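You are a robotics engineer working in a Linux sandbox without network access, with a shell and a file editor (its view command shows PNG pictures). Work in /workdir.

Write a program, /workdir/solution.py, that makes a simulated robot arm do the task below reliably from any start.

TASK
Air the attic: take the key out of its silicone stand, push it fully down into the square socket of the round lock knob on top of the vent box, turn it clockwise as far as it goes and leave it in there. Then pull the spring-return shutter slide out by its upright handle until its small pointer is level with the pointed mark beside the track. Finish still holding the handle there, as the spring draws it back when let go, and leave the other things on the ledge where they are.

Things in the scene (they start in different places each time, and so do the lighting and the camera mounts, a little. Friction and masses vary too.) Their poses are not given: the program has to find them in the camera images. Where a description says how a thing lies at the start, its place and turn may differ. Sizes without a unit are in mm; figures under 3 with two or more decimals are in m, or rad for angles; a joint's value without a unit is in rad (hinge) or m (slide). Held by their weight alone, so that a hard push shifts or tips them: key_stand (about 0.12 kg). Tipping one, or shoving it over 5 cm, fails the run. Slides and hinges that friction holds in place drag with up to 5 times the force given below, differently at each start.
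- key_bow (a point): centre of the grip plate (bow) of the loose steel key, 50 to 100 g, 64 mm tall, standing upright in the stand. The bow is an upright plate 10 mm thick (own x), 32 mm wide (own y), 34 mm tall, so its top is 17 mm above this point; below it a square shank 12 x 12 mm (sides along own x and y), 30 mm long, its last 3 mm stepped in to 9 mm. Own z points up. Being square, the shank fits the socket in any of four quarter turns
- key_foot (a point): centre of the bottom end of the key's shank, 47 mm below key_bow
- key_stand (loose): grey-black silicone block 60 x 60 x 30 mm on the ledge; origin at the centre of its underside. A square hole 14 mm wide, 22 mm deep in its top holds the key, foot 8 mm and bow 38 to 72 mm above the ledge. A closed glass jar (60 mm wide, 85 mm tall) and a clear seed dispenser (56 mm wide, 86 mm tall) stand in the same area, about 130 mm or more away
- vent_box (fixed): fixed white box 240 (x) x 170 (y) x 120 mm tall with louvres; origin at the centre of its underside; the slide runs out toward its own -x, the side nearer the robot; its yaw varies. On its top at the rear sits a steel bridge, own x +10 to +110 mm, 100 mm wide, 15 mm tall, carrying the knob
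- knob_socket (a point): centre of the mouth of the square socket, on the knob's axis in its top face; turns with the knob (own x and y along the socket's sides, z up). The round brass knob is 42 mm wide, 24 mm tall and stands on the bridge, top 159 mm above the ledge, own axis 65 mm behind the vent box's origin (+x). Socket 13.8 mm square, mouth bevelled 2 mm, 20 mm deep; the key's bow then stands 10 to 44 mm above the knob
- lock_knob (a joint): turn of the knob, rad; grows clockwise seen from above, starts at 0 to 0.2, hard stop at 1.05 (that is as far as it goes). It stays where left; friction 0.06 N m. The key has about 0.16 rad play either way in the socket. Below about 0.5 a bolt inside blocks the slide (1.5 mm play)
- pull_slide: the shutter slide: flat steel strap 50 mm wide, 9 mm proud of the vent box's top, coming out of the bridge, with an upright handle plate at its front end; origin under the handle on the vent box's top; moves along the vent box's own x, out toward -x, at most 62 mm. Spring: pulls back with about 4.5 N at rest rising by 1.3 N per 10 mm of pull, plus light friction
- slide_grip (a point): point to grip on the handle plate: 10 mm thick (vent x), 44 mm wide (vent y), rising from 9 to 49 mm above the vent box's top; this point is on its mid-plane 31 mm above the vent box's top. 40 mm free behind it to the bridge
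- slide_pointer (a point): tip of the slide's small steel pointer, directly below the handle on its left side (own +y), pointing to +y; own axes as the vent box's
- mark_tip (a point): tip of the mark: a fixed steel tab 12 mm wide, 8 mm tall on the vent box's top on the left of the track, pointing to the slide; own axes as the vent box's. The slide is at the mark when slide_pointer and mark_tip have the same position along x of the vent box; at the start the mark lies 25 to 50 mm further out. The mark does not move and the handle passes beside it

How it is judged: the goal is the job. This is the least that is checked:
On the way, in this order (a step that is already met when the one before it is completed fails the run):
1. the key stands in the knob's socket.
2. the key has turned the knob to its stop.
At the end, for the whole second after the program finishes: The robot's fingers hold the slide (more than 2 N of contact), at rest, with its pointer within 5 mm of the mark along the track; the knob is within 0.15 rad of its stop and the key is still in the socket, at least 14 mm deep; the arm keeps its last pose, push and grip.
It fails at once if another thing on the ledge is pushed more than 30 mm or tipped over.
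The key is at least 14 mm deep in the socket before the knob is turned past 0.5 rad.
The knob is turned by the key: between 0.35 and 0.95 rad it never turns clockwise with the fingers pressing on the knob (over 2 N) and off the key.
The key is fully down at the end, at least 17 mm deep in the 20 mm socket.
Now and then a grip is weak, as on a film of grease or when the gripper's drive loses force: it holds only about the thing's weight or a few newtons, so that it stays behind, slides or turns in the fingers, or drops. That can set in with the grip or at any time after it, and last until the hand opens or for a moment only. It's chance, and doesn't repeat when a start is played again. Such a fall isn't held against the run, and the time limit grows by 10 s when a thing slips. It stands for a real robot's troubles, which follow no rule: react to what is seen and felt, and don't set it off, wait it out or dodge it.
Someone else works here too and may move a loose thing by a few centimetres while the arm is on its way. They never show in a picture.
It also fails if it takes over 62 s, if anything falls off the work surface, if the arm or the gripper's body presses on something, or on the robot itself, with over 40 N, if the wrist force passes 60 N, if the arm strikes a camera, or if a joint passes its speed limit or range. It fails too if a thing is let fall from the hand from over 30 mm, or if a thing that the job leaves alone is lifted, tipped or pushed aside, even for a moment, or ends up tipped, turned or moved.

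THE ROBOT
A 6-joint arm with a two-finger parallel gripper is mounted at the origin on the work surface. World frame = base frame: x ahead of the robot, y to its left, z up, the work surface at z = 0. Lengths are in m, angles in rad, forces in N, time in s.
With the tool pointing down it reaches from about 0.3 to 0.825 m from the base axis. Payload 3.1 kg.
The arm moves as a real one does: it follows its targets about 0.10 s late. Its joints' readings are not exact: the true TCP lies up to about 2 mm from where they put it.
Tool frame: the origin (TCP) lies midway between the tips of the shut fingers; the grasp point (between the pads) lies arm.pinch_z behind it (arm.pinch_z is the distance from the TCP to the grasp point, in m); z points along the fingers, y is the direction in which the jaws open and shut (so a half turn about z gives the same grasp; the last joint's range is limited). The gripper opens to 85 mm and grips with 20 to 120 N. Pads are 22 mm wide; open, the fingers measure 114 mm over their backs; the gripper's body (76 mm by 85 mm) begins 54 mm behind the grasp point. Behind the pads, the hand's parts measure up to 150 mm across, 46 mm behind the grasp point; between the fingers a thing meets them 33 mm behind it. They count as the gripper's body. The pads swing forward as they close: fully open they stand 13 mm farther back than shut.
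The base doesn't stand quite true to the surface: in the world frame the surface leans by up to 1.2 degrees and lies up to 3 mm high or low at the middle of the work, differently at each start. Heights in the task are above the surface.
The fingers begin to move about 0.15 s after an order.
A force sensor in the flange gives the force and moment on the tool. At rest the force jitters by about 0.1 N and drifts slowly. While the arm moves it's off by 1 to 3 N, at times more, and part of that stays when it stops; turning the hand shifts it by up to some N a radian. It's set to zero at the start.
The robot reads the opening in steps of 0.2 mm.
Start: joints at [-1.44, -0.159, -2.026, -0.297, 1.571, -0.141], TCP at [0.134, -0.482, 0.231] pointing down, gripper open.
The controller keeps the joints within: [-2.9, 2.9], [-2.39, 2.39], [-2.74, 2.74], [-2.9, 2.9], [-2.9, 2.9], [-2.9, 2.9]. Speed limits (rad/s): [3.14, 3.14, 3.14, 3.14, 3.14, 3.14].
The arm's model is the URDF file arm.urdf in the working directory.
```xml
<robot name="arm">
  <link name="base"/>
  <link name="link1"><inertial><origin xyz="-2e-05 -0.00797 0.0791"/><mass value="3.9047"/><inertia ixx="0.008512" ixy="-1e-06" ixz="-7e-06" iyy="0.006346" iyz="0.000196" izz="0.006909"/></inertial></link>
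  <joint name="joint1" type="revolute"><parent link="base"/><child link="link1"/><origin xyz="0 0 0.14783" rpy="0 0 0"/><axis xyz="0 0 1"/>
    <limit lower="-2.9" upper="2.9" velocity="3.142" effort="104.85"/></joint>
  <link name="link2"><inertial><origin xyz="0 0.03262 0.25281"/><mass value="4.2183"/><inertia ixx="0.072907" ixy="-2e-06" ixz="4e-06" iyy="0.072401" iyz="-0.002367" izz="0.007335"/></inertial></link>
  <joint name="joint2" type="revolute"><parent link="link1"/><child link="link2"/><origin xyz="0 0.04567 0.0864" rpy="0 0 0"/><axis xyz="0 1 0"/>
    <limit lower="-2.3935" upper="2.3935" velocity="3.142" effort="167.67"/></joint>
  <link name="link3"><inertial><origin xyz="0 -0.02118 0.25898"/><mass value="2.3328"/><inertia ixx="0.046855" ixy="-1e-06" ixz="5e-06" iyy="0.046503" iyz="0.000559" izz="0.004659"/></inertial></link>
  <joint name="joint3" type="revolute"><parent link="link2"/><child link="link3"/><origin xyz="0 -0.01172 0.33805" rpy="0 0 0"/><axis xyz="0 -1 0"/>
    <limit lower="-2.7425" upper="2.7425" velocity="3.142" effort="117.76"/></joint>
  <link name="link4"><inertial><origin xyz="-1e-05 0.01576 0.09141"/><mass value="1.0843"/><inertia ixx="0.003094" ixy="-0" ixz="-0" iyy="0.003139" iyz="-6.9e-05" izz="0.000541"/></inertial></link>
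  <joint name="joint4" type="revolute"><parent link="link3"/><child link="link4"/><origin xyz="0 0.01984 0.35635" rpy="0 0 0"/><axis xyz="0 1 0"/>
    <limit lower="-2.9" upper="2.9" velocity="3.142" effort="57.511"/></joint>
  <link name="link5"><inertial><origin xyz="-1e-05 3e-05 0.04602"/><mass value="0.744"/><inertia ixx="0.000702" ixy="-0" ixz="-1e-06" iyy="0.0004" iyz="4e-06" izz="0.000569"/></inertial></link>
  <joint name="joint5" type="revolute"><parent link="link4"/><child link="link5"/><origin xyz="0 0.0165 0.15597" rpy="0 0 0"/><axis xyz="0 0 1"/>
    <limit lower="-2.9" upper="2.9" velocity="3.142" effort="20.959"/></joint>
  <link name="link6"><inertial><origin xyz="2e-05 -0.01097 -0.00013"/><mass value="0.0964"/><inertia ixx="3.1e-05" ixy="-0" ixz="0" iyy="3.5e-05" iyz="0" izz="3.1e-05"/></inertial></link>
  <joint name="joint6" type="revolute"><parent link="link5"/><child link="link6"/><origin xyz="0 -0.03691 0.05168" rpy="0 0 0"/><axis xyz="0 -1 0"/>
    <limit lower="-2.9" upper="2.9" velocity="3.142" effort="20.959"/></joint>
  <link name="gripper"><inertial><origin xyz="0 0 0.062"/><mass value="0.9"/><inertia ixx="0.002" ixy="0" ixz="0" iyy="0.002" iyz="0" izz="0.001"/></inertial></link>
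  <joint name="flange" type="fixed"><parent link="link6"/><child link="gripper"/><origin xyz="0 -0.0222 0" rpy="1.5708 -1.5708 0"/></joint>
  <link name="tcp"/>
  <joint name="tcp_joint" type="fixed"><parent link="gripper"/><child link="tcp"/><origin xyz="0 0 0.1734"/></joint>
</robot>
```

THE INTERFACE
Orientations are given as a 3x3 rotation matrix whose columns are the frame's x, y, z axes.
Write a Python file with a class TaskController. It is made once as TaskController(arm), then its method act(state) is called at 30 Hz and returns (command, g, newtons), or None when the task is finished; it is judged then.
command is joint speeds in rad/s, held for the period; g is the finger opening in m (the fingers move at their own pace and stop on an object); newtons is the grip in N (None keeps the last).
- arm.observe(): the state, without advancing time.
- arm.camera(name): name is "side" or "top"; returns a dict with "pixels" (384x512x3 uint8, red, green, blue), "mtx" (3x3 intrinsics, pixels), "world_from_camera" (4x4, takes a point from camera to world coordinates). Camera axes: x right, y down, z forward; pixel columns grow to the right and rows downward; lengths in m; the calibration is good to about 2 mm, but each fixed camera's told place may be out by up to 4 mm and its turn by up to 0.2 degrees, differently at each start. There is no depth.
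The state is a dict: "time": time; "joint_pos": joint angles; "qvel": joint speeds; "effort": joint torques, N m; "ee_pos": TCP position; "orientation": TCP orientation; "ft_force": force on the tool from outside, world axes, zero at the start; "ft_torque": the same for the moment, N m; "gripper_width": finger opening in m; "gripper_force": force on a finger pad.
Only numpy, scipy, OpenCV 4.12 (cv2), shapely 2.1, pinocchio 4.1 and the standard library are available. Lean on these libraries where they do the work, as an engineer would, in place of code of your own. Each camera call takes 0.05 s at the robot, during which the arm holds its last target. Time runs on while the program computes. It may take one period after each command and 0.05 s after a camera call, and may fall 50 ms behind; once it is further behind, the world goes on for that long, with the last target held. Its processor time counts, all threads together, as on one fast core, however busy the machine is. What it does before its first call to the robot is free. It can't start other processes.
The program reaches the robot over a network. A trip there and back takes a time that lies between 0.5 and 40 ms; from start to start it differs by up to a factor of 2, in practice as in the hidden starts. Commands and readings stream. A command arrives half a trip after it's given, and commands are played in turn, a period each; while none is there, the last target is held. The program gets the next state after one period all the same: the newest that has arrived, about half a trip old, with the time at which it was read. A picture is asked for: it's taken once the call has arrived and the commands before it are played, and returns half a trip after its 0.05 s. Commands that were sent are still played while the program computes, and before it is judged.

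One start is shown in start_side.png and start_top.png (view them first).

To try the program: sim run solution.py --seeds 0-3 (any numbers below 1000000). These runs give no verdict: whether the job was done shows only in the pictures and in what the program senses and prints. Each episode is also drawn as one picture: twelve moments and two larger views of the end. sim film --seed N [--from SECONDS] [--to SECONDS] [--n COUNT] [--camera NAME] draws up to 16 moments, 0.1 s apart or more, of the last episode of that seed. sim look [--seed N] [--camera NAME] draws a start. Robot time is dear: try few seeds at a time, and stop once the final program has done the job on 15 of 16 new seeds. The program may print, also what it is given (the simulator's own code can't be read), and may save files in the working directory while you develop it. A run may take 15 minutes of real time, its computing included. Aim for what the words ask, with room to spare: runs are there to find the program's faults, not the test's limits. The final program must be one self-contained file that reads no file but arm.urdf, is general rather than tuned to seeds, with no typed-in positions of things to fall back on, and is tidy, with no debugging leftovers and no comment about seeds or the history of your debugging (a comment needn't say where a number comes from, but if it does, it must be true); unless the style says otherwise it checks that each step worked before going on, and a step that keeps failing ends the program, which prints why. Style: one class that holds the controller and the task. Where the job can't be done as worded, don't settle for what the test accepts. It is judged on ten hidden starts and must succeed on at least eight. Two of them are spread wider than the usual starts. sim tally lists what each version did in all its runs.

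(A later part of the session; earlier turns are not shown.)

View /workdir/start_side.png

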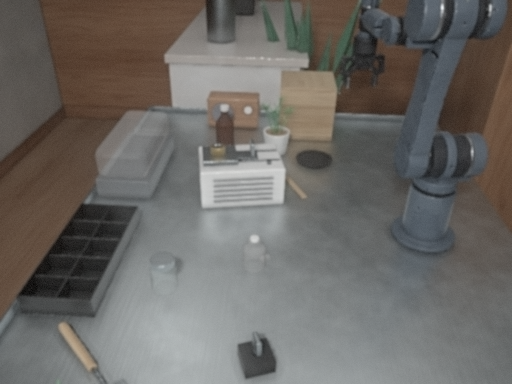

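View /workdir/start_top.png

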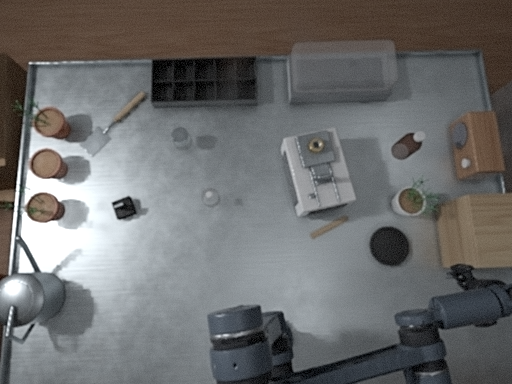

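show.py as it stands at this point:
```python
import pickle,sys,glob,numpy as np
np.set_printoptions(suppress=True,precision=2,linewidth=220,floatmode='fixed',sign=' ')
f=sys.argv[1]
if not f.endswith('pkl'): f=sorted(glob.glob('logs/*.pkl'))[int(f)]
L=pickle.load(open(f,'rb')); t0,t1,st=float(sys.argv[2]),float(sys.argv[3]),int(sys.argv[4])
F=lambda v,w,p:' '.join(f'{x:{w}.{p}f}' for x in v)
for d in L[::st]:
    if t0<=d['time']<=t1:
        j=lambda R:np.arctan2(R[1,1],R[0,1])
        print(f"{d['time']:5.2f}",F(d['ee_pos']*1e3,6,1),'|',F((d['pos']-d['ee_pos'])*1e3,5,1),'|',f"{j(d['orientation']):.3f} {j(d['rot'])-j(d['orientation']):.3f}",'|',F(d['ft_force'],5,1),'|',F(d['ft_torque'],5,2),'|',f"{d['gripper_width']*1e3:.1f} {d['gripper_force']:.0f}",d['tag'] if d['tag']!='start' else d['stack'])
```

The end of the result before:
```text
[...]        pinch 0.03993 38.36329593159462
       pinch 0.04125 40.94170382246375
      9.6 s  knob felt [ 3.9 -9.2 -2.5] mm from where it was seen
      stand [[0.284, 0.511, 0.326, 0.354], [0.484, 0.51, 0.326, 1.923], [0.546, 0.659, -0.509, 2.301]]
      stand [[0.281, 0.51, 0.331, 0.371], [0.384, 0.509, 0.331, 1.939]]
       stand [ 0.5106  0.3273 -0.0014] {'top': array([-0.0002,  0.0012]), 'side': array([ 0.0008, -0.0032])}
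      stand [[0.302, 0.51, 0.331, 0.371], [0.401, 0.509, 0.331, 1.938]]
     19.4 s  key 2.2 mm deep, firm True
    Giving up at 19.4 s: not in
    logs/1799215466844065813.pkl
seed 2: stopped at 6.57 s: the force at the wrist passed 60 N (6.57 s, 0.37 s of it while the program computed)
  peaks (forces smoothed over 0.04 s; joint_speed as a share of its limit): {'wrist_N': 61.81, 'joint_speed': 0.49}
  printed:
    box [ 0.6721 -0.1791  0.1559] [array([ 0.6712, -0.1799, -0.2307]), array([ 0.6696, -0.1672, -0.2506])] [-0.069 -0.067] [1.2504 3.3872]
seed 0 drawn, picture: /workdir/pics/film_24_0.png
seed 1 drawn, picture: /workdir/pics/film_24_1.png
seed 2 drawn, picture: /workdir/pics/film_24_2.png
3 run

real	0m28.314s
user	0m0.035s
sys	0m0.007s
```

```bash
cd /workdir; ls logs; python show.py logs/1799215466844065813.pkl 3.4 9.7 2; python show.py logs/1799215466844065813.pkl 12.4 20 4; python show.py -1 5.5 7 1
```

```text
1799215193463325608.pkl
1799215466844065813.pkl
1799215466844065813.pkl.shots
1799215466844116250.pkl
1799215466844116250.pkl.shots
1799215466844916653.pkl
 3.41  560.3 -129.9  175.3 |  -1.7  -2.1  -1.9 | -2.867 -0.004 |   0.3   0.2   0.8 | -0.00 -0.00 -0.00 | 0.0 0 feel_knob/press/wait
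 3.48  560.0 -129.9  174.7 |  -1.3  -2.1  -2.3 | -2.867 -0.004 |   0.5   0.5   0.5 |  0.01  0.00  0.00 | 0.0 0 feel_knob/press
 3.54  559.7 -130.3  174.1 |  -1.1  -1.7  -2.6 | -2.868 -0.003 |   0.1   0.6  -0.2 |  0.00  0.00  0.01 | 0.0 0 feel_knob/press
 3.61  559.3 -130.7  172.8 |  -0.7  -1.3  -2.2 | -2.869 -0.002 |   0.5   0.9  -0.1 |  0.02 -0.00  0.01 | 0.0 0 feel_knob/press
 3.67  559.0 -131.1  171.5 |  -0.4  -0.9  -1.9 | -2.870 -0.002 |   0.1   0.3   0.0 |  0.00  0.01  0.01 | 0.0 0 feel_knob/press
 3.74  558.8 -131.4  170.4 |  -0.2  -0.6  -1.7 | -2.870 -0.001 |   0.6   0.8   0.1 |  0.01 -0.00  0.00 | 0.0 0 feel_knob/press
 3.81  558.7 -131.6  169.3 |  -0.1  -0.3  -1.5 | -2.871 -0.001 |  -0.1   0.9  -0.3 |  0.01  0.01 -0.00 | 0.0 0 feel_knob/press
 3.88  558.6 -131.8  168.3 |   0.0  -0.2  -1.5 | -2.871 -0.000 |   0.0   1.2  -0.1 |  0.01  0.00 -0.00 | 0.0 0 feel_knob/press
 3.94  558.6 -131.9  167.3 |   0.1  -0.1  -1.4 | -2.871 -0.000 |   0.1   0.5  -0.0 |  0.00 -0.00  0.01 | 0.0 0 feel_knob/press
 4.01  558.5 -131.9  166.3 |   0.1  -0.0  -1.3 | -2.871 -0.000 |  -0.2   1.0   0.0 | -0.00  0.01 -0.00 | 0.0 0 feel_knob/press
 4.08  558.5 -132.0  165.3 |   0.1  -0.0  -1.3 | -2.871 -0.000 |  -0.0   0.8  -0.1 |  0.01  0.00  0.00 | 0.0 0 feel_knob/press
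 4.14  558.5 -132.0  164.4 |   0.1   0.0  -1.3 | -2.871 -0.000 |   0.2   0.9   0.3 |  0.01  0.00 -0.00 | 0.0 0 feel_knob/press
 4.21  558.5 -132.0  163.5 |   0.1   0.0  -1.3 | -2.871 -0.000 |   0.3   0.2  -0.0 |  0.00  0.01  0.00 | 0.0 0 feel_knob/press
 4.28  558.5 -132.0  162.5 |   0.2   0.0  -1.3 | -2.871 -0.000 |   0.2   0.5   0.1 |  0.01  0.01 -0.00 | 0.0 0 feel_knob/press
 4.34  558.5 -132.0  161.6 |   0.2   0.0  -1.3 | -2.872 0.000 |  -0.1   0.4   0.2 |  0.01  0.00 -0.00 | 0.0 0 feel_knob/press
 4.41  558.5 -132.0  160.6 |   0.2   0.0  -1.3 | -2.872 0.001 |  -0.4   0.5   0.7 |  0.01  0.01 -0.00 | 0.0 0 feel_knob/press
 4.47  558.5 -132.0  159.7 |   0.2   0.0  -1.3 | -2.872 0.001 |  -0.2   0.1   0.3 |  0.02  0.00 -0.00 | 0.0 0 feel_knob/press
 4.54  558.5 -132.0  158.8 |   0.2   0.0  -1.3 | -2.872 0.001 |  -0.1   0.2   0.0 |  0.01  0.00 -0.01 | 0.0 0 feel_knob/press
 4.61  558.5 -132.0  157.8 |   0.2   0.0  -1.3 | -2.872 0.001 |   0.1   0.3   0.3 |  0.01  0.00  0.00 | 0.0 0 feel_knob/press
 4.67  558.5 -132.0  156.9 |   0.1   0.0  -1.3 | -2.872 0.001 |  -1.6   0.5   3.9 |  0.11  0.29 -0.01 | 0.0 2 feel_knob/press
 4.74  558.9 -132.1  156.9 |  -0.3   0.1  -2.2 | -2.872 0.001 |  -4.6   2.4   8.1 |  0.42  1.03 -0.03 | 0.0 4 feel_knob/press
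 4.81  559.1 -132.2  156.9 |  -0.5   0.2  -2.2 | -2.872 0.000 |  -9.7   4.2  12.1 |  0.71  1.94 -0.04 | 0.0 6 feel_knob/press/wait
 4.88  559.2 -132.2  156.8 |  -0.5   0.2  -2.1 | -2.872 0.000 | -12.0   5.2  15.5 |  0.86  2.43 -0.05 | 0.0 7 feel_knob/move
 4.94  559.2 -132.2  156.8 |  -0.6   0.2  -0.8 | -2.872 0.000 | -11.9   5.4  15.4 |  0.87  2.50 -0.05 | 0.0 7 feel_knob/move
 5.01  559.2 -132.2  156.8 |  -0.6   0.2   1.6 | -2.872 0.000 | -12.6   5.3  15.1 |  0.88  2.48 -0.05 | 0.0 7 feel_knob/move
 5.08  559.2 -132.2  156.8 |  -0.6   0.2   3.5 | -2.872 0.000 | -12.3   5.1  15.6 |  0.87  2.48 -0.06 | 0.0 7 feel_knob/move
 5.14  558.7 -132.1  156.8 |  -0.1   0.1   4.0 | -2.872 0.001 |  -1.3   1.3  11.4 |  0.17  0.38 -0.02 | 0.0 5 feel_knob/move
 5.21  558.5 -132.0  156.9 |   0.2   0.0   3.9 | -2.872 0.001 |   4.3  -0.6   6.9 | -0.23 -0.75  0.02 | -0.0 3 feel_knob/set_fingers
 5.28  558.4 -132.0  156.9 |   0.2   0.0   3.9 | -2.872 0.001 |   5.7  -0.8   6.3 | -0.31 -0.97  0.03 | -0.0 3 feel_knob/set_fingers
 5.34  558.5 -131.9  156.9 |   0.2  -0.1   3.9 | -2.872 0.001 |   5.8   0.4   7.1 | -0.01 -1.10  0.02 | 1.3 4 feel_knob/set_fingers
 5.41  558.8 -131.5  157.2 |  -0.1  -0.5   3.6 | -2.871 -0.000 |   6.2   2.1   6.8 |  0.34 -1.11  0.02 | 10.7 3 feel_knob/set_fingers
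 5.47  558.5 -131.7  156.9 |   0.1  -0.3   3.9 | -2.872 0.000 |   3.5   1.8   4.8 |  0.17 -0.56  0.02 | 20.8 1 feel_knob/set_fingers
 5.54  557.3 -132.9  156.0 |   1.4   1.0   4.8 | -2.873 0.001 |  -1.5   0.9   6.6 |  0.15  0.45  0.03 | 30.7 3 feel_knob/set_fingers
 5.61  556.8 -132.4  155.2 |   1.9   0.4   5.6 | -2.873 0.001 |  -0.7   0.6  -0.1 |  0.00  0.05 -0.00 | 40.8 0 feel_knob/set_fingers
 5.67  556.5 -132.3  155.0 |   2.1   0.3   5.8 | -2.873 0.001 |   0.2   0.6   0.3 | -0.00 -0.01 -0.00 | 50.7 0 feel_knob/set_fingers
 5.74  556.3 -132.2  155.2 |   2.3   0.2   5.7 | -2.873 0.001 |  -0.1   0.6   0.0 |  0.00 -0.02 -0.00 | 60.6 0 feel_knob/set_fingers
 5.81  556.6 -132.3  156.1 |   2.1   0.3   4.0 | -2.873 0.001 |  -0.3  -0.1  -0.2 |  0.00 -0.00  0.00 | 64.0 0 feel_knob/move
 5.88  557.2 -132.5  157.5 |   1.5   0.5  -0.8 | -2.873 0.001 |  -0.2   0.0   0.2 |  0.01 -0.00 -0.00 | 64.0 0 feel_knob/move
 5.94  557.0 -132.5  157.2 |   1.6   0.5  -6.4 | -2.873 0.001 |  -0.7   0.6  -0.6 |  0.01  0.02 -0.01 | 64.0 0 feel_knob/move
 6.01  559.7 -133.4  158.8 |  -1.0   1.4 -13.8 | -2.873 0.001 |   0.2   0.4   1.4 |  0.02 -0.03 -0.01 | 64.0 0 feel_knob/move
 6.08  561.1 -133.9  155.8 |  -2.4   2.0 -14.3 | -2.873 0.001 |   0.9  -0.4   2.6 | -0.00 -0.03  0.01 | 64.0 0 feel_knob/move
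 6.14  559.6 -133.2  148.0 |  -0.9   1.2  -7.2 | -2.873 0.001 |  -0.1   0.8  -0.6 |  0.01  0.01 -0.01 | 64.0 0 feel_knob/move
 6.21  559.0 -132.9  143.8 |  -0.3   0.9  -3.0 | -2.873 0.001 |  -0.3   0.6   0.1 |  0.01  0.01 -0.00 | 64.0 0 feel_knob/set_fingers
 6.28  559.0 -132.9  142.7 |  -0.4   0.9  -1.8 | -2.873 0.001 |  -0.3   0.4   0.6 |  0.00  0.00 -0.01 | 64.0 0 feel_knob/set_fingers
 6.34  559.0 -132.8  142.2 |  -0.4   0.8  -1.4 | -2.873 0.001 |  -0.7   0.7   0.3 |  0.00  0.00 -0.01 | 62.5 0 feel_knob/set_fingers
 6.41  558.9 -132.7  141.8 |  -0.2   0.7  -0.9 | -2.873 0.001 |  -0.4   0.4   0.6 |  0.00  0.00 -0.01 | 53.3 0 feel_knob/set_fingers
 6.47  559.0 -132.4  141.5 |  -0.4   0.4  -0.7 | -2.873 0.002 |   5.9  -3.3   1.9 | -0.45 -1.59 -0.02 | 43.4 4 feel_knob/set_fingers
 6.54  560.0 -132.1  142.2 |  -1.4   0.1  -1.4 | -2.876 0.005 |   6.8  -1.2   0.7 | -0.33 -0.87 -0.13 | 39.9 37 feel_knob/set_fingers
 6.61  560.0 -132.1  142.3 |  -1.3   0.1  -1.5 | -2.876 0.005 |   9.1  -1.6  -2.6 | -0.40 -1.41 -0.11 | 39.9 37 feel_knob/set_fingers
 6.67  560.0 -132.1  142.3 |  -0.7   0.3  -1.4 | -2.876 0.005 |   8.8  -1.5  -0.8 | -0.38 -1.33 -0.12 | 39.9 37 feel_knob/give_way
 6.74  560.0 -132.1  142.2 |  -0.4   0.4  -1.4 | -2.876 0.005 |   6.2  -0.6   3.4 | -0.24 -0.86 -0.13 | 39.9 38 feel_knob/give_way
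 6.81  560.0 -132.1  142.2 |  -0.3   0.4  -1.4 | -2.876 0.005 |   4.0   0.5   6.3 | -0.13 -0.43 -0.13 | 39.9 38 feel_knob/give_way
 6.88  560.1 -132.1  142.1 |  -0.2   0.5  -1.3 | -2.876 0.005 |   2.0   1.0   9.0 | -0.06 -0.08 -0.15 | 39.9 38 feel_knob/give_way
 6.94  560.1 -132.1  142.1 |  -0.2   0.5  -1.3 | -2.876 0.005 |   1.7   1.2   9.6 | -0.02  0.03 -0.16 | 39.9 38 feel_knob/give_way
 7.01  560.1 -132.1  142.1 |  -0.2   0.5  -1.3 | -2.876 0.005 |   1.3   0.8  10.2 | -0.01  0.10 -0.15 | 39.9 38 feel_knob/give_way
 7.08  560.1 -132.1  142.2 |  -0.2   0.5  -1.4 | -2.876 0.005 |   0.5   1.2  12.1 | -0.03  0.12 -0.17 | 39.4 55 feel_knob/set_fingers
 7.14  560.1 -132.1  142.2 |  -0.2   0.5  -1.4 | -2.876 0.004 |  -0.5   1.5  13.0 |  0.09  0.44 -0.21 | 39.4 55 feel_knob/set_fingers
 7.21  560.0 -132.1  142.0 |  -0.1   0.5  -1.2 | -2.876 0.004 |   5.2  -1.3   1.8 | -0.30 -0.88 -0.10 | 40.9 16 feel_knob/set_fingers
 7.28  559.0 -131.8  139.5 |   0.9   0.2   1.3 | -2.876 0.004 |   0.6  -0.2  -1.4 |  0.01 -0.03 -0.00 | 50.2 0 feel_knob/set_fingers
 7.34  559.4 -132.0  140.2 |   0.5   0.3   0.6 | -2.876 0.004 |   0.3   0.5   1.4 | -0.01 -0.03 -0.00 | 59.2 0 feel_knob/move
 7.41  559.1 -131.9  139.5 |   0.8   0.3   1.3 | -2.876 0.012 |  -0.0  -0.4   0.2 | -0.00  0.00 -0.00 | 60.1 0 feel_knob/move
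 7.47  559.2 -131.9  139.7 |   0.7   0.3   1.1 | -2.872 0.035 |  -0.1   0.0   0.9 | -0.00 -0.00 -0.01 | 60.1 0 feel_knob/move
 7.54  559.2 -131.6  139.6 |   0.7  -0.0   1.2 | -2.857 0.071 |  -0.5   0.2   0.2 |  0.01  0.01 -0.00 | 60.1 0 feel_knob/move
 7.61  559.3 -131.4  139.6 |   0.6  -0.2   1.2 | -2.824 0.116 |   0.1   0.6  -0.4 |  0.01  0.00  0.00 | 60.1 0 feel_knob/move
 7.67  559.3 -131.3  139.6 |   0.6  -0.3   1.2 | -2.766 0.163 |   0.8  -0.4   0.2 | -0.00 -0.00  0.01 | 60.1 0 feel_knob/move
 7.74  559.3 -131.3  139.6 |   0.6  -0.3   1.2 | -2.682 0.207 |   0.6  -0.0   1.7 |  0.01  0.00  0.01 | 60.1 0 feel_knob/move
 7.81  559.4 -131.3  139.7 |   0.6  -0.3   1.1 | -2.573 0.243 |   0.7   1.7   1.2 |  0.01 -0.00  0.02 | 60.1 0 feel_knob/move
 7.88  559.3 -131.3  139.6 |   0.6  -0.4   1.2 | -2.444 0.268 |   1.5   2.1  -0.4 |  0.02 -0.00  0.03 | 60.1 0 feel_knob/move
 7.94  559.4 -131.3  139.7 |   0.6  -0.3   1.1 | -2.298 0.280 |   2.6   1.9   1.7 |  0.01 -0.01  0.05 | 60.1 0 feel_knob/move
 8.01  559.3 -131.3  139.6 |   0.6  -0.4   1.2 | -2.145 0.278 |   1.0   3.8   0.6 |  0.02 -0.00  0.06 | 60.1 0 feel_knob/move
 8.07  559.4 -131.3  139.7 |   0.6  -0.4   1.1 | -1.991 0.261 |   0.9   4.8   0.8 |  0.02 -0.01  0.08 | 60.1 0 feel_knob/move
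 8.14  559.3 -131.3  139.6 |   0.6  -0.4   1.2 | -1.845 0.232 |   2.2   4.8   0.7 |  0.03 -0.01  0.09 | 60.1 0 feel_knob/move
 8.21  559.3 -131.3  139.6 |   0.6  -0.4   1.2 | -1.714 0.192 |   1.7   6.1  -1.1 |  0.03 -0.01  0.09 | 60.1 0 feel_knob/move
 8.28  559.1 -132.0  139.6 |   0.8   0.3   1.2 | -1.604 0.147 |   0.8   5.0   0.3 |  0.00 -0.01  0.10 | 60.1 0 feel_knob/move
 8.34  558.8 -132.6  139.6 |   1.1   1.0   1.2 | -1.518 0.099 |   1.8   4.8  -0.2 |  0.01  0.00  0.10 | 60.1 0 feel_knob/move
 8.41  558.8 -132.9  139.6 |   1.2   1.3   1.2 | -1.459 0.056 |   1.7   6.4   0.2 |  0.01  0.02  0.10 | 60.1 0 feel_knob/move
 8.47  558.7 -133.2  139.6 |   1.2   1.6   1.2 | -1.426 0.025 |   1.6   6.4  -0.4 |  0.04 -0.01  0.12 | 60.1 0 feel_knob/move
 8.54  558.7 -133.2  139.6 |   1.2   1.5   1.2 | -1.410 0.009 |   1.1   6.9  -0.1 |  0.05 -0.01  0.11 | 60.1 0 feel_knob/set_fingers
 8.61  558.5 -133.2  139.5 |   1.4   1.5   1.3 | -1.405 0.004 |   1.1   6.8   0.2 |  0.04 -0.00  0.12 | 60.1 0 feel_knob/set_fingers
 8.68  558.5 -133.6  139.6 |   1.5   1.9   1.2 | -1.403 0.003 |   2.6   1.5   2.3 | -1.11 -0.41  0.13 | 58.6 3 feel_knob/set_fingers
 8.74  558.1 -138.8  140.8 |   1.8   7.2   0.0 | -1.405 0.005 |   0.9   1.9   0.9 | -0.27  0.04  0.11 | 49.3 0 feel_knob/set_fingers
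 8.81  558.2 -141.2  141.8 |   1.7   9.5  -1.0 | -1.413 0.013 |   6.2 -10.2  -1.4 | -2.71 -0.96  0.13 | 41.2 38 feel_knob/set_fingers
 8.88  558.3 -141.2  141.8 |   1.6   9.6  -0.9 | -1.413 0.012 |   1.5 -10.3   4.7 | -2.70  0.06  0.09 | 41.2 39 feel_knob/set_fingers
 8.94  558.3 -141.2  141.8 |   2.1   6.8  -1.0 | -1.413 0.012 |   2.9 -11.7   0.9 | -3.02 -0.40  0.08 | 41.2 38 feel_knob/give_way
 9.01  558.4 -141.2  141.8 |   2.6   3.6  -1.0 | -1.413 0.012 |  -0.3 -10.6   2.4 | -2.92  0.27  0.05 | 41.2 39 feel_knob/give_way
 9.07  558.6 -141.5  141.6 |   2.6   2.2  -0.8 | -1.410 0.009 | -16.0   2.7  15.2 | -0.24  3.23 -0.09 | 41.2 40 feel_knob/give_way
 9.14  558.8 -141.6  141.5 |   2.6   1.4  -0.7 | -1.408 0.007 | -26.4  10.6  23.0 |  1.22  5.21 -0.14 | 41.2 40 feel_knob/give_way
 9.21  558.9 -141.7  141.5 |   2.5   1.0  -0.6 | -1.406 0.005 | -32.4  14.2  27.0 |  1.96  6.27 -0.12 | 41.2 41 feel_knob/give_way
 9.28  559.0 -141.8  141.4 |   2.5   0.7  -0.6 | -1.405 0.004 | -35.2  16.3  28.5 |  2.31  6.82 -0.12 | 41.2 41 feel_knob/give_way
 9.34  559.0 -141.8  141.4 |   2.5   0.7  -0.6 | -1.404 0.003 | -36.9  16.9  29.5 |  2.46  7.11 -0.11 | 41.2 41 feel_knob/set_fingers
 9.41  559.0 -141.8  141.5 |   2.5   0.7  -0.7 | -1.404 0.003 | -38.4  17.4  30.5 |  2.49  7.42 -0.11 | 40.9 49 feel_knob/set_fingers
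 9.47  559.0 -141.8  141.5 |   2.5   0.7  -0.7 | -1.403 0.003 | -38.5  17.1  30.6 |  2.51  7.47 -0.11 | 40.9 49 feel_knob/set_fingers
 9.54  559.9 -141.3  140.1 |   1.6   0.2   0.8 | -1.396 -0.005 |   4.6   6.3   1.4 | -0.02 -0.27  0.12 | 46.7 0 feel_knob/set_fingers
 9.61  559.9 -141.1  139.2 |   1.7  -0.1   1.6 | -1.396 -0.004 |   1.6   6.4   0.8 |  0.02 -0.05  0.12 | 56.4 0 feel_knob/set_fingers
12.49  510.5  330.4  107.3 |   0.2  -3.1  -3.8 | 0.357 -0.003 |  -6.0   7.6   0.6 |  0.06  0.02  0.09 | 50.0 0 take_key/move
12.68  510.5  329.9  104.9 |   0.1  -2.6  -7.6 | 0.357 -0.001 |  -5.6   8.0   1.8 |  0.06  0.03  0.08 | 50.0 0 take_key/move
12.81  510.4  329.7   96.6 |   0.2  -2.4 -17.9 | 0.360 0.001 |  -5.8   7.9   1.0 |  0.06  0.04  0.09 | 50.0 0 take_key/move
12.94  510.2  328.9   76.6 |   0.4  -1.5 -19.7 | 0.364 0.003 |  -4.9   8.0   1.3 |  0.06  0.03  0.09 | 50.0 0 take_key/move
13.07  509.5  328.4   54.9 |   1.0  -1.0 -10.7 | 0.369 0.001 |  -6.0   8.3  -0.1 |  0.04  0.04  0.09 | 50.0 0 take_key/move
13.21  509.3  328.1   43.3 |   1.2  -0.7  -0.7 | 0.372 -0.001 |  -6.0   7.4   0.7 |  0.06  0.04  0.09 | 50.0 0 take_key/settle
13.34  510.3  327.9   42.6 |   0.3  -0.5  -0.0 | 0.372 -0.001 |  -5.5   7.8   0.6 |  0.05  0.04  0.08 | 50.0 0 take_key/settle
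13.47  510.6  327.7   42.7 |   0.0  -0.3  -0.1 | 0.371 -0.000 |  -5.9   7.5   0.7 |  0.05  0.03  0.08 | 50.0 0 take_key/grip_plate/set_fingers
13.61  510.7  327.5   42.7 |  -0.1  -0.1  -0.1 | 0.371 -0.000 |  -5.4   7.6   0.5 |  0.05  0.04  0.08 | 48.7 0 take_key/grip_plate/set_fingers
13.74  510.7  327.4   42.7 |  -0.1  -0.0  -0.1 | 0.371 -0.000 |  -5.3   7.5   0.6 |  0.05  0.03  0.08 | 29.2 0 take_key/grip_plate/set_fingers
13.88  510.3  327.2   42.3 |   0.3   0.2   0.3 | 0.371 -0.000 |  -4.3   9.0   0.5 |  0.10 -0.21  0.08 | 9.4 28 take_key/grip_plate/set_fingers
14.01  510.4  327.1   42.4 |   0.1   0.3   0.2 | 0.371 0.000 |  -5.2   7.7   0.3 |  0.07 -0.06  0.09 | 9.1 55 take_key/grip_plate/set_fingers
14.14  510.4  327.1   42.4 |   0.1   0.3   1.2 | 0.371 0.000 |  -5.7   7.6   0.4 |  0.07 -0.05  0.08 | 9.1 55 take_key/move
14.28  510.4  327.1   42.4 |   0.1   0.3   6.0 | 0.371 -0.000 |  -5.4   7.9   0.3 |  0.07 -0.04  0.08 | 9.1 55 take_key/move
14.41  508.3  326.1   43.6 |   2.3   1.3  13.7 | 0.371 -0.000 |  -5.8   8.0  -2.2 |  0.09 -0.03  0.08 | 9.1 54 take_key/move
14.54  507.3  325.6   52.7 |   3.3   1.8  15.1 | 0.371 -0.000 |  -5.3   8.2  -2.0 |  0.08 -0.04  0.07 | 9.1 54 take_key/move
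14.68  509.0  326.4   66.2 |   1.6   1.0  10.6 | 0.371 0.000 |  -5.0   7.5  -1.2 |  0.04  0.02  0.08 | 9.1 54 take_key/move
14.81  510.0  326.8   76.3 |   0.6   0.5   5.4 | 0.371 0.000 |  -5.5   7.1  -1.4 |  0.03  0.03  0.08 | 9.1 54 take_key/move
14.94  510.3  327.0   81.2 |   0.3   0.4   1.4 | 0.371 -0.000 |  -6.4   7.5  -1.1 |  0.04  0.03  0.09 | 9.1 54 take_key/move
15.07  510.1  326.9   81.8 |   0.4   0.4   4.3 | 0.371 0.000 |  -5.6   7.4  -1.3 |  0.03  0.04  0.08 | 9.1 54 insert_key/travel
15.21  509.4  326.6   86.1 |   1.1   0.8  18.6 | 0.371 0.000 |  -6.3   6.8  -3.2 |  0.04  0.03  0.08 | 9.1 54 insert_key/travel
15.34  509.6  326.7  106.5 |   0.9   0.7  31.8 | 0.371 -0.000 |  -5.6   6.6  -3.0 |  0.05  0.04  0.09 | 9.1 54 insert_key/travel
15.47  510.2  327.0  141.4 |   0.4   0.4  36.0 | 0.371 -0.000 |  -5.7   6.6  -0.7 |  0.05  0.03  0.08 | 9.1 54 insert_key/travel
15.61  510.8  327.3  181.0 |  -0.3   0.1  28.4 | 0.371 -0.000 |  -6.1   7.2  -1.5 |  0.03  0.04  0.08 | 9.1 54 insert_key/travel
15.74  511.1  327.5  212.3 |   0.9  -2.6  13.2 | 0.371 -0.010 |  -6.2   8.7  -1.1 |  0.05  0.05  0.09 | 9.1 54 insert_key/travel
15.88  512.8  324.2  226.9 |   5.5 -10.8   1.0 | 0.359 -0.046 |  -6.6   7.7  -0.2 |  0.10  0.07  0.09 | 9.1 54 insert_key/travel
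16.01  519.3  311.1  227.5 |  11.2 -22.1   0.4 | 0.305 -0.089 |  -5.9   7.5  -1.0 |  0.12  0.08  0.10 | 9.1 54 insert_key/travel
16.14  533.7  285.7  229.8 |  13.6 -35.3  -2.0 | 0.201 -0.137 |  -6.9   8.6  -1.6 |  0.12  0.06  0.10 | 9.1 54 insert_key/travel
16.27  551.6  245.9  231.5 |  13.4 -47.2  -3.7 | 0.045 -0.178 |  -4.0  10.7  -1.1 |  0.12  0.04  0.10 | 9.1 54 insert_key/travel
16.41  568.9  192.8  231.2 |  10.6 -55.5  -3.3 | -0.155 -0.207 |  -2.9   9.6  -1.6 |  0.11  0.01  0.11 | 9.1 54 insert_key/travel
16.54  582.5  130.4  230.9 |   5.1 -58.9  -3.1 | -0.386 -0.218 |  -3.5   8.3  -1.4 |  0.07 -0.01  0.13 | 9.1 54 insert_key/travel
16.68  589.6   64.4  230.7 |  -1.2 -56.7  -2.8 | -0.627 -0.212 |  -1.1   8.3  -0.3 |  0.04 -0.02  0.13 | 9.1 54 insert_key/travel
16.81  589.3   -0.4  230.5 |  -6.0 -47.9  -2.6 | -0.861 -0.185 |  -0.5   9.1  -1.4 |  0.04 -0.02  0.14 | 9.1 54 insert_key/travel
16.94  582.7  -61.3  230.3 |  -7.1 -30.6  -2.5 | -1.072 -0.139 |   1.2   7.5   0.7 |  0.09 -0.00  0.12 | 9.1 54 insert_key/travel
17.07  574.5 -103.2  230.5 |  -6.1 -18.0  -2.7 | -1.230 -0.093 |   0.8   6.9  -1.9 |  0.08 -0.03  0.12 | 9.1 54 insert_key/travel
17.21  567.1 -130.9  230.5 |  -3.1  -5.6  -2.7 | -1.337 -0.046 |   0.5   7.1  -1.8 | -0.01  0.02  0.13 | 9.1 54 insert_key/travel
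17.34  563.1 -143.4  229.9 |  -0.4   2.4  -2.6 | -1.391 -0.009 |   1.2   5.5  -2.5 | -0.00  0.02  0.11 | 9.1 54 insert_key/travel
17.48  562.3 -144.3  227.9 |   0.3   3.1 -12.1 | -1.403 0.002 |   1.7   6.8  -0.2 |  0.05 -0.01  0.11 | 9.1 54 insert_key/travel
17.61  562.4 -144.0  218.3 |   0.2   2.8 -14.7 | -1.404 0.004 |   0.3   6.6  -0.0 |  0.04 -0.01  0.10 | 9.1 54 insert_key/travel
17.74  561.4 -143.5  205.5 |   1.2   2.3  -2.7 | -1.404 0.004 |   1.3   7.5  -1.5 |  0.04 -0.00  0.12 | 9.1 54 insert_key/settle
17.88  562.3 -142.8  204.3 |   0.3   1.6  -1.5 | -1.403 0.002 |   1.4   6.4  -0.2 |  0.05 -0.02  0.11 | 9.1 54 insert_key/settle
18.01  562.4 -141.9  203.4 |   0.2   0.7  -0.6 | -1.402 0.001 |   1.1   6.6  -0.6 |  0.04 -0.01  0.11 | 9.1 54 insert_key/settle
18.14  562.5 -141.4  202.9 |   0.1   0.3  -0.1 | -1.401 0.000 |   1.3   6.0  -0.7 |  0.05 -0.01  0.10 | 9.1 54 insert_key/settle
18.27  562.5 -141.2  202.6 |   0.1   0.1   0.2 | -1.401 0.000 |   1.5   5.9  -0.4 |  0.03 -0.01  0.11 | 9.1 54 insert_key/press/wait
18.41  562.5 -141.2  202.5 |   0.1  -0.0  -0.9 | -1.401 -0.000 |   1.2   5.7  -0.2 |  0.04 -0.00  0.10 | 9.1 54 insert_key/press
18.54  562.5 -141.2  201.1 |   0.1  -0.0  -1.9 | -1.401 -0.000 |   1.0   6.2  -0.0 |  0.04 -0.01  0.11 | 9.1 54 insert_key/press
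18.68  562.4 -141.1  198.5 |   0.2  -0.0  -1.7 | -1.401 -0.000 |   1.6   5.8  -0.7 |  0.04 -0.01  0.11 | 9.1 54 insert_key/press
18.81  562.4 -141.1  196.1 |   0.1  -0.0  -1.7 | -1.401 -0.000 |   1.7   6.2  -0.8 |  0.03 -0.00  0.10 | 9.1 54 insert_key/press
18.94  562.4 -141.1  193.7 |   0.1  -0.0  -1.7 | -1.401 -0.000 |   1.4   5.6  -0.4 |  0.04 -0.01  0.09 | 9.1 54 insert_key/press
19.07  562.5 -141.1  191.4 |   0.1  -0.0  -1.7 | -1.401 -0.000 |   1.4   5.5  -0.7 |  0.03 -0.01  0.10 | 9.1 54 insert_key/press
19.21  563.4 -141.5  190.8 |  -0.8   0.3  -3.6 | -1.401 -0.000 |  -0.3   6.5   6.6 |  0.14  0.27  0.11 | 9.1 55 insert_key/press
19.34  564.1 -141.8  190.6 |  -1.5   0.6  -4.0 | -1.401 -0.000 |  -6.0   8.6  15.1 |  0.57  1.59  0.13 | 9.1 57 insert_key/press/wait
 5.53  672.5 -178.7  154.7 |  -0.4  -0.3   3.9 | 2.906 -0.001 |   5.5  -2.4   7.2 | -0.26 -1.13  0.01 | 20.8 3 feel_knob/set_fingers
 5.56  672.3 -178.7  154.4 |  -0.2  -0.4   4.2 | 2.906 -0.001 |   2.9  -1.4   6.0 | -0.16 -0.69  0.01 | 25.7 2 feel_knob/set_fingers
 5.59  672.1 -178.6  154.0 |   0.0  -0.5   4.6 | 2.906 -0.001 |   2.0  -1.0   4.1 | -0.10 -0.46  0.02 | 30.7 2 feel_knob/set_fingers
 5.62  671.4 -178.4  153.0 |   0.7  -0.7   5.6 | 2.906 -0.001 |   0.3  -1.2   4.5 | -0.05 -0.18  0.00 | 35.8 3 feel_knob/set_fingers
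 5.66  671.0 -178.3  152.7 |   1.1  -0.8   5.9 | 2.906 -0.001 |  -1.1  -0.8   0.1 |  0.03  0.06  0.01 | 40.8 0 feel_knob/set_fingers
 5.69  670.8 -178.2  152.4 |   1.3  -0.9   6.2 | 2.906 -0.001 |   0.7  -0.9   0.8 |  0.01 -0.06  0.01 | 45.7 0 feel_knob/set_fingers
 5.72  670.5 -178.0  152.1 |   1.6  -1.1   6.5 | 2.906 -0.001 |  -0.6  -0.9   0.3 |  0.03  0.05  0.02 | 50.7 0 feel_knob/set_fingers
 5.76  670.5 -178.0  152.1 |   1.6  -1.1   6.5 | 2.906 -0.001 |  -0.1  -1.1   0.8 |  0.02 -0.01  0.01 | 55.6 0 feel_knob/set_fingers
 5.79  670.4 -178.0  152.1 |   1.7  -1.0   6.5 | 2.906 -0.001 |  -0.1  -1.1   0.6 |  0.01 -0.02  0.02 | 60.6 0 feel_knob/set_fingers
 5.83  670.3 -178.0  152.0 |   1.8  -1.1   6.5 | 2.906 -0.001 |  -0.3  -1.3   0.8 |  0.02  0.01  0.02 | 63.5 0 feel_knob/move
 5.86  670.2 -177.9  151.9 |   1.9  -1.2   6.0 | 2.906 -0.001 |  -0.7  -1.4   0.2 |  0.03  0.02  0.02 | 64.0 0 feel_knob/move
 5.89  670.3 -178.0  152.4 |   1.8  -1.1   4.2 | 2.906 -0.001 |  -0.4  -1.3   0.4 |  0.01  0.01  0.01 | 64.0 0 feel_knob/move
 5.92  670.7 -178.1  153.2 |   1.4  -1.0   1.2 | 2.906 -0.001 |  -1.3  -1.4   0.9 |  0.01 -0.01  0.02 | 64.0 0 feel_knob/move
 5.96  670.9 -178.3  153.8 |   1.2  -0.8  -2.1 | 2.905 -0.001 |  -0.6  -0.5   0.8 |  0.02 -0.01  0.02 | 64.0 0 feel_knob/move
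 5.99  670.7 -178.4  153.6 |   1.4  -0.7  -5.0 | 2.905 -0.000 |  -0.6  -0.7   0.7 |  0.01 -0.01  0.01 | 64.0 0 feel_knob/move
 6.03  671.0 -178.7  153.3 |   1.1  -0.4  -7.8 | 2.905 -0.000 |  -0.8  -0.4  -0.9 |  0.03  0.03  0.01 | 64.0 0 feel_knob/move
 6.06  672.1 -179.2  154.4 |  -0.0   0.1 -11.6 | 2.905 0.000 |  -1.4  -1.1  -0.2 |  0.01  0.03  0.02 | 64.0 0 feel_knob/move
 6.09  673.9 -179.9  156.0 |  -1.8   0.8 -15.3 | 2.905 0.000 |  -1.0  -0.7   1.8 |  0.00 -0.03  0.01 | 64.0 0 feel_knob/move
 6.12  674.9 -180.3  155.5 |  -2.8   1.2 -16.2 | 2.905 0.000 |   0.0  -1.0   2.7 |  0.00 -0.04  0.02 | 64.0 0 feel_knob/move
 6.16  674.7 -180.2  152.4 |  -2.6   1.1 -13.7 | 2.905 0.000 |  -0.1  -0.5   1.5 |  0.01 -0.02  0.02 | 64.0 0 feel_knob/move
 6.19  673.8 -179.9  148.2 |  -1.7   0.8  -9.6 | 2.905 0.000 |  -0.9  -0.9  -0.0 |  0.02  0.01  0.03 | 64.0 0 feel_knob/move
 6.22  672.9 -179.6  144.6 |  -0.8   0.5  -6.0 | 2.905 0.000 |  -0.6  -0.8  -0.8 |  0.02  0.02  0.01 | 64.0 0 feel_knob/set_fingers
 6.26  672.5 -179.4  142.4 |  -0.4   0.3  -3.8 | 2.905 0.000 |  -0.1  -1.9  -0.8 |  0.02  0.02  0.02 | 64.0 0 feel_knob/set_fingers
```

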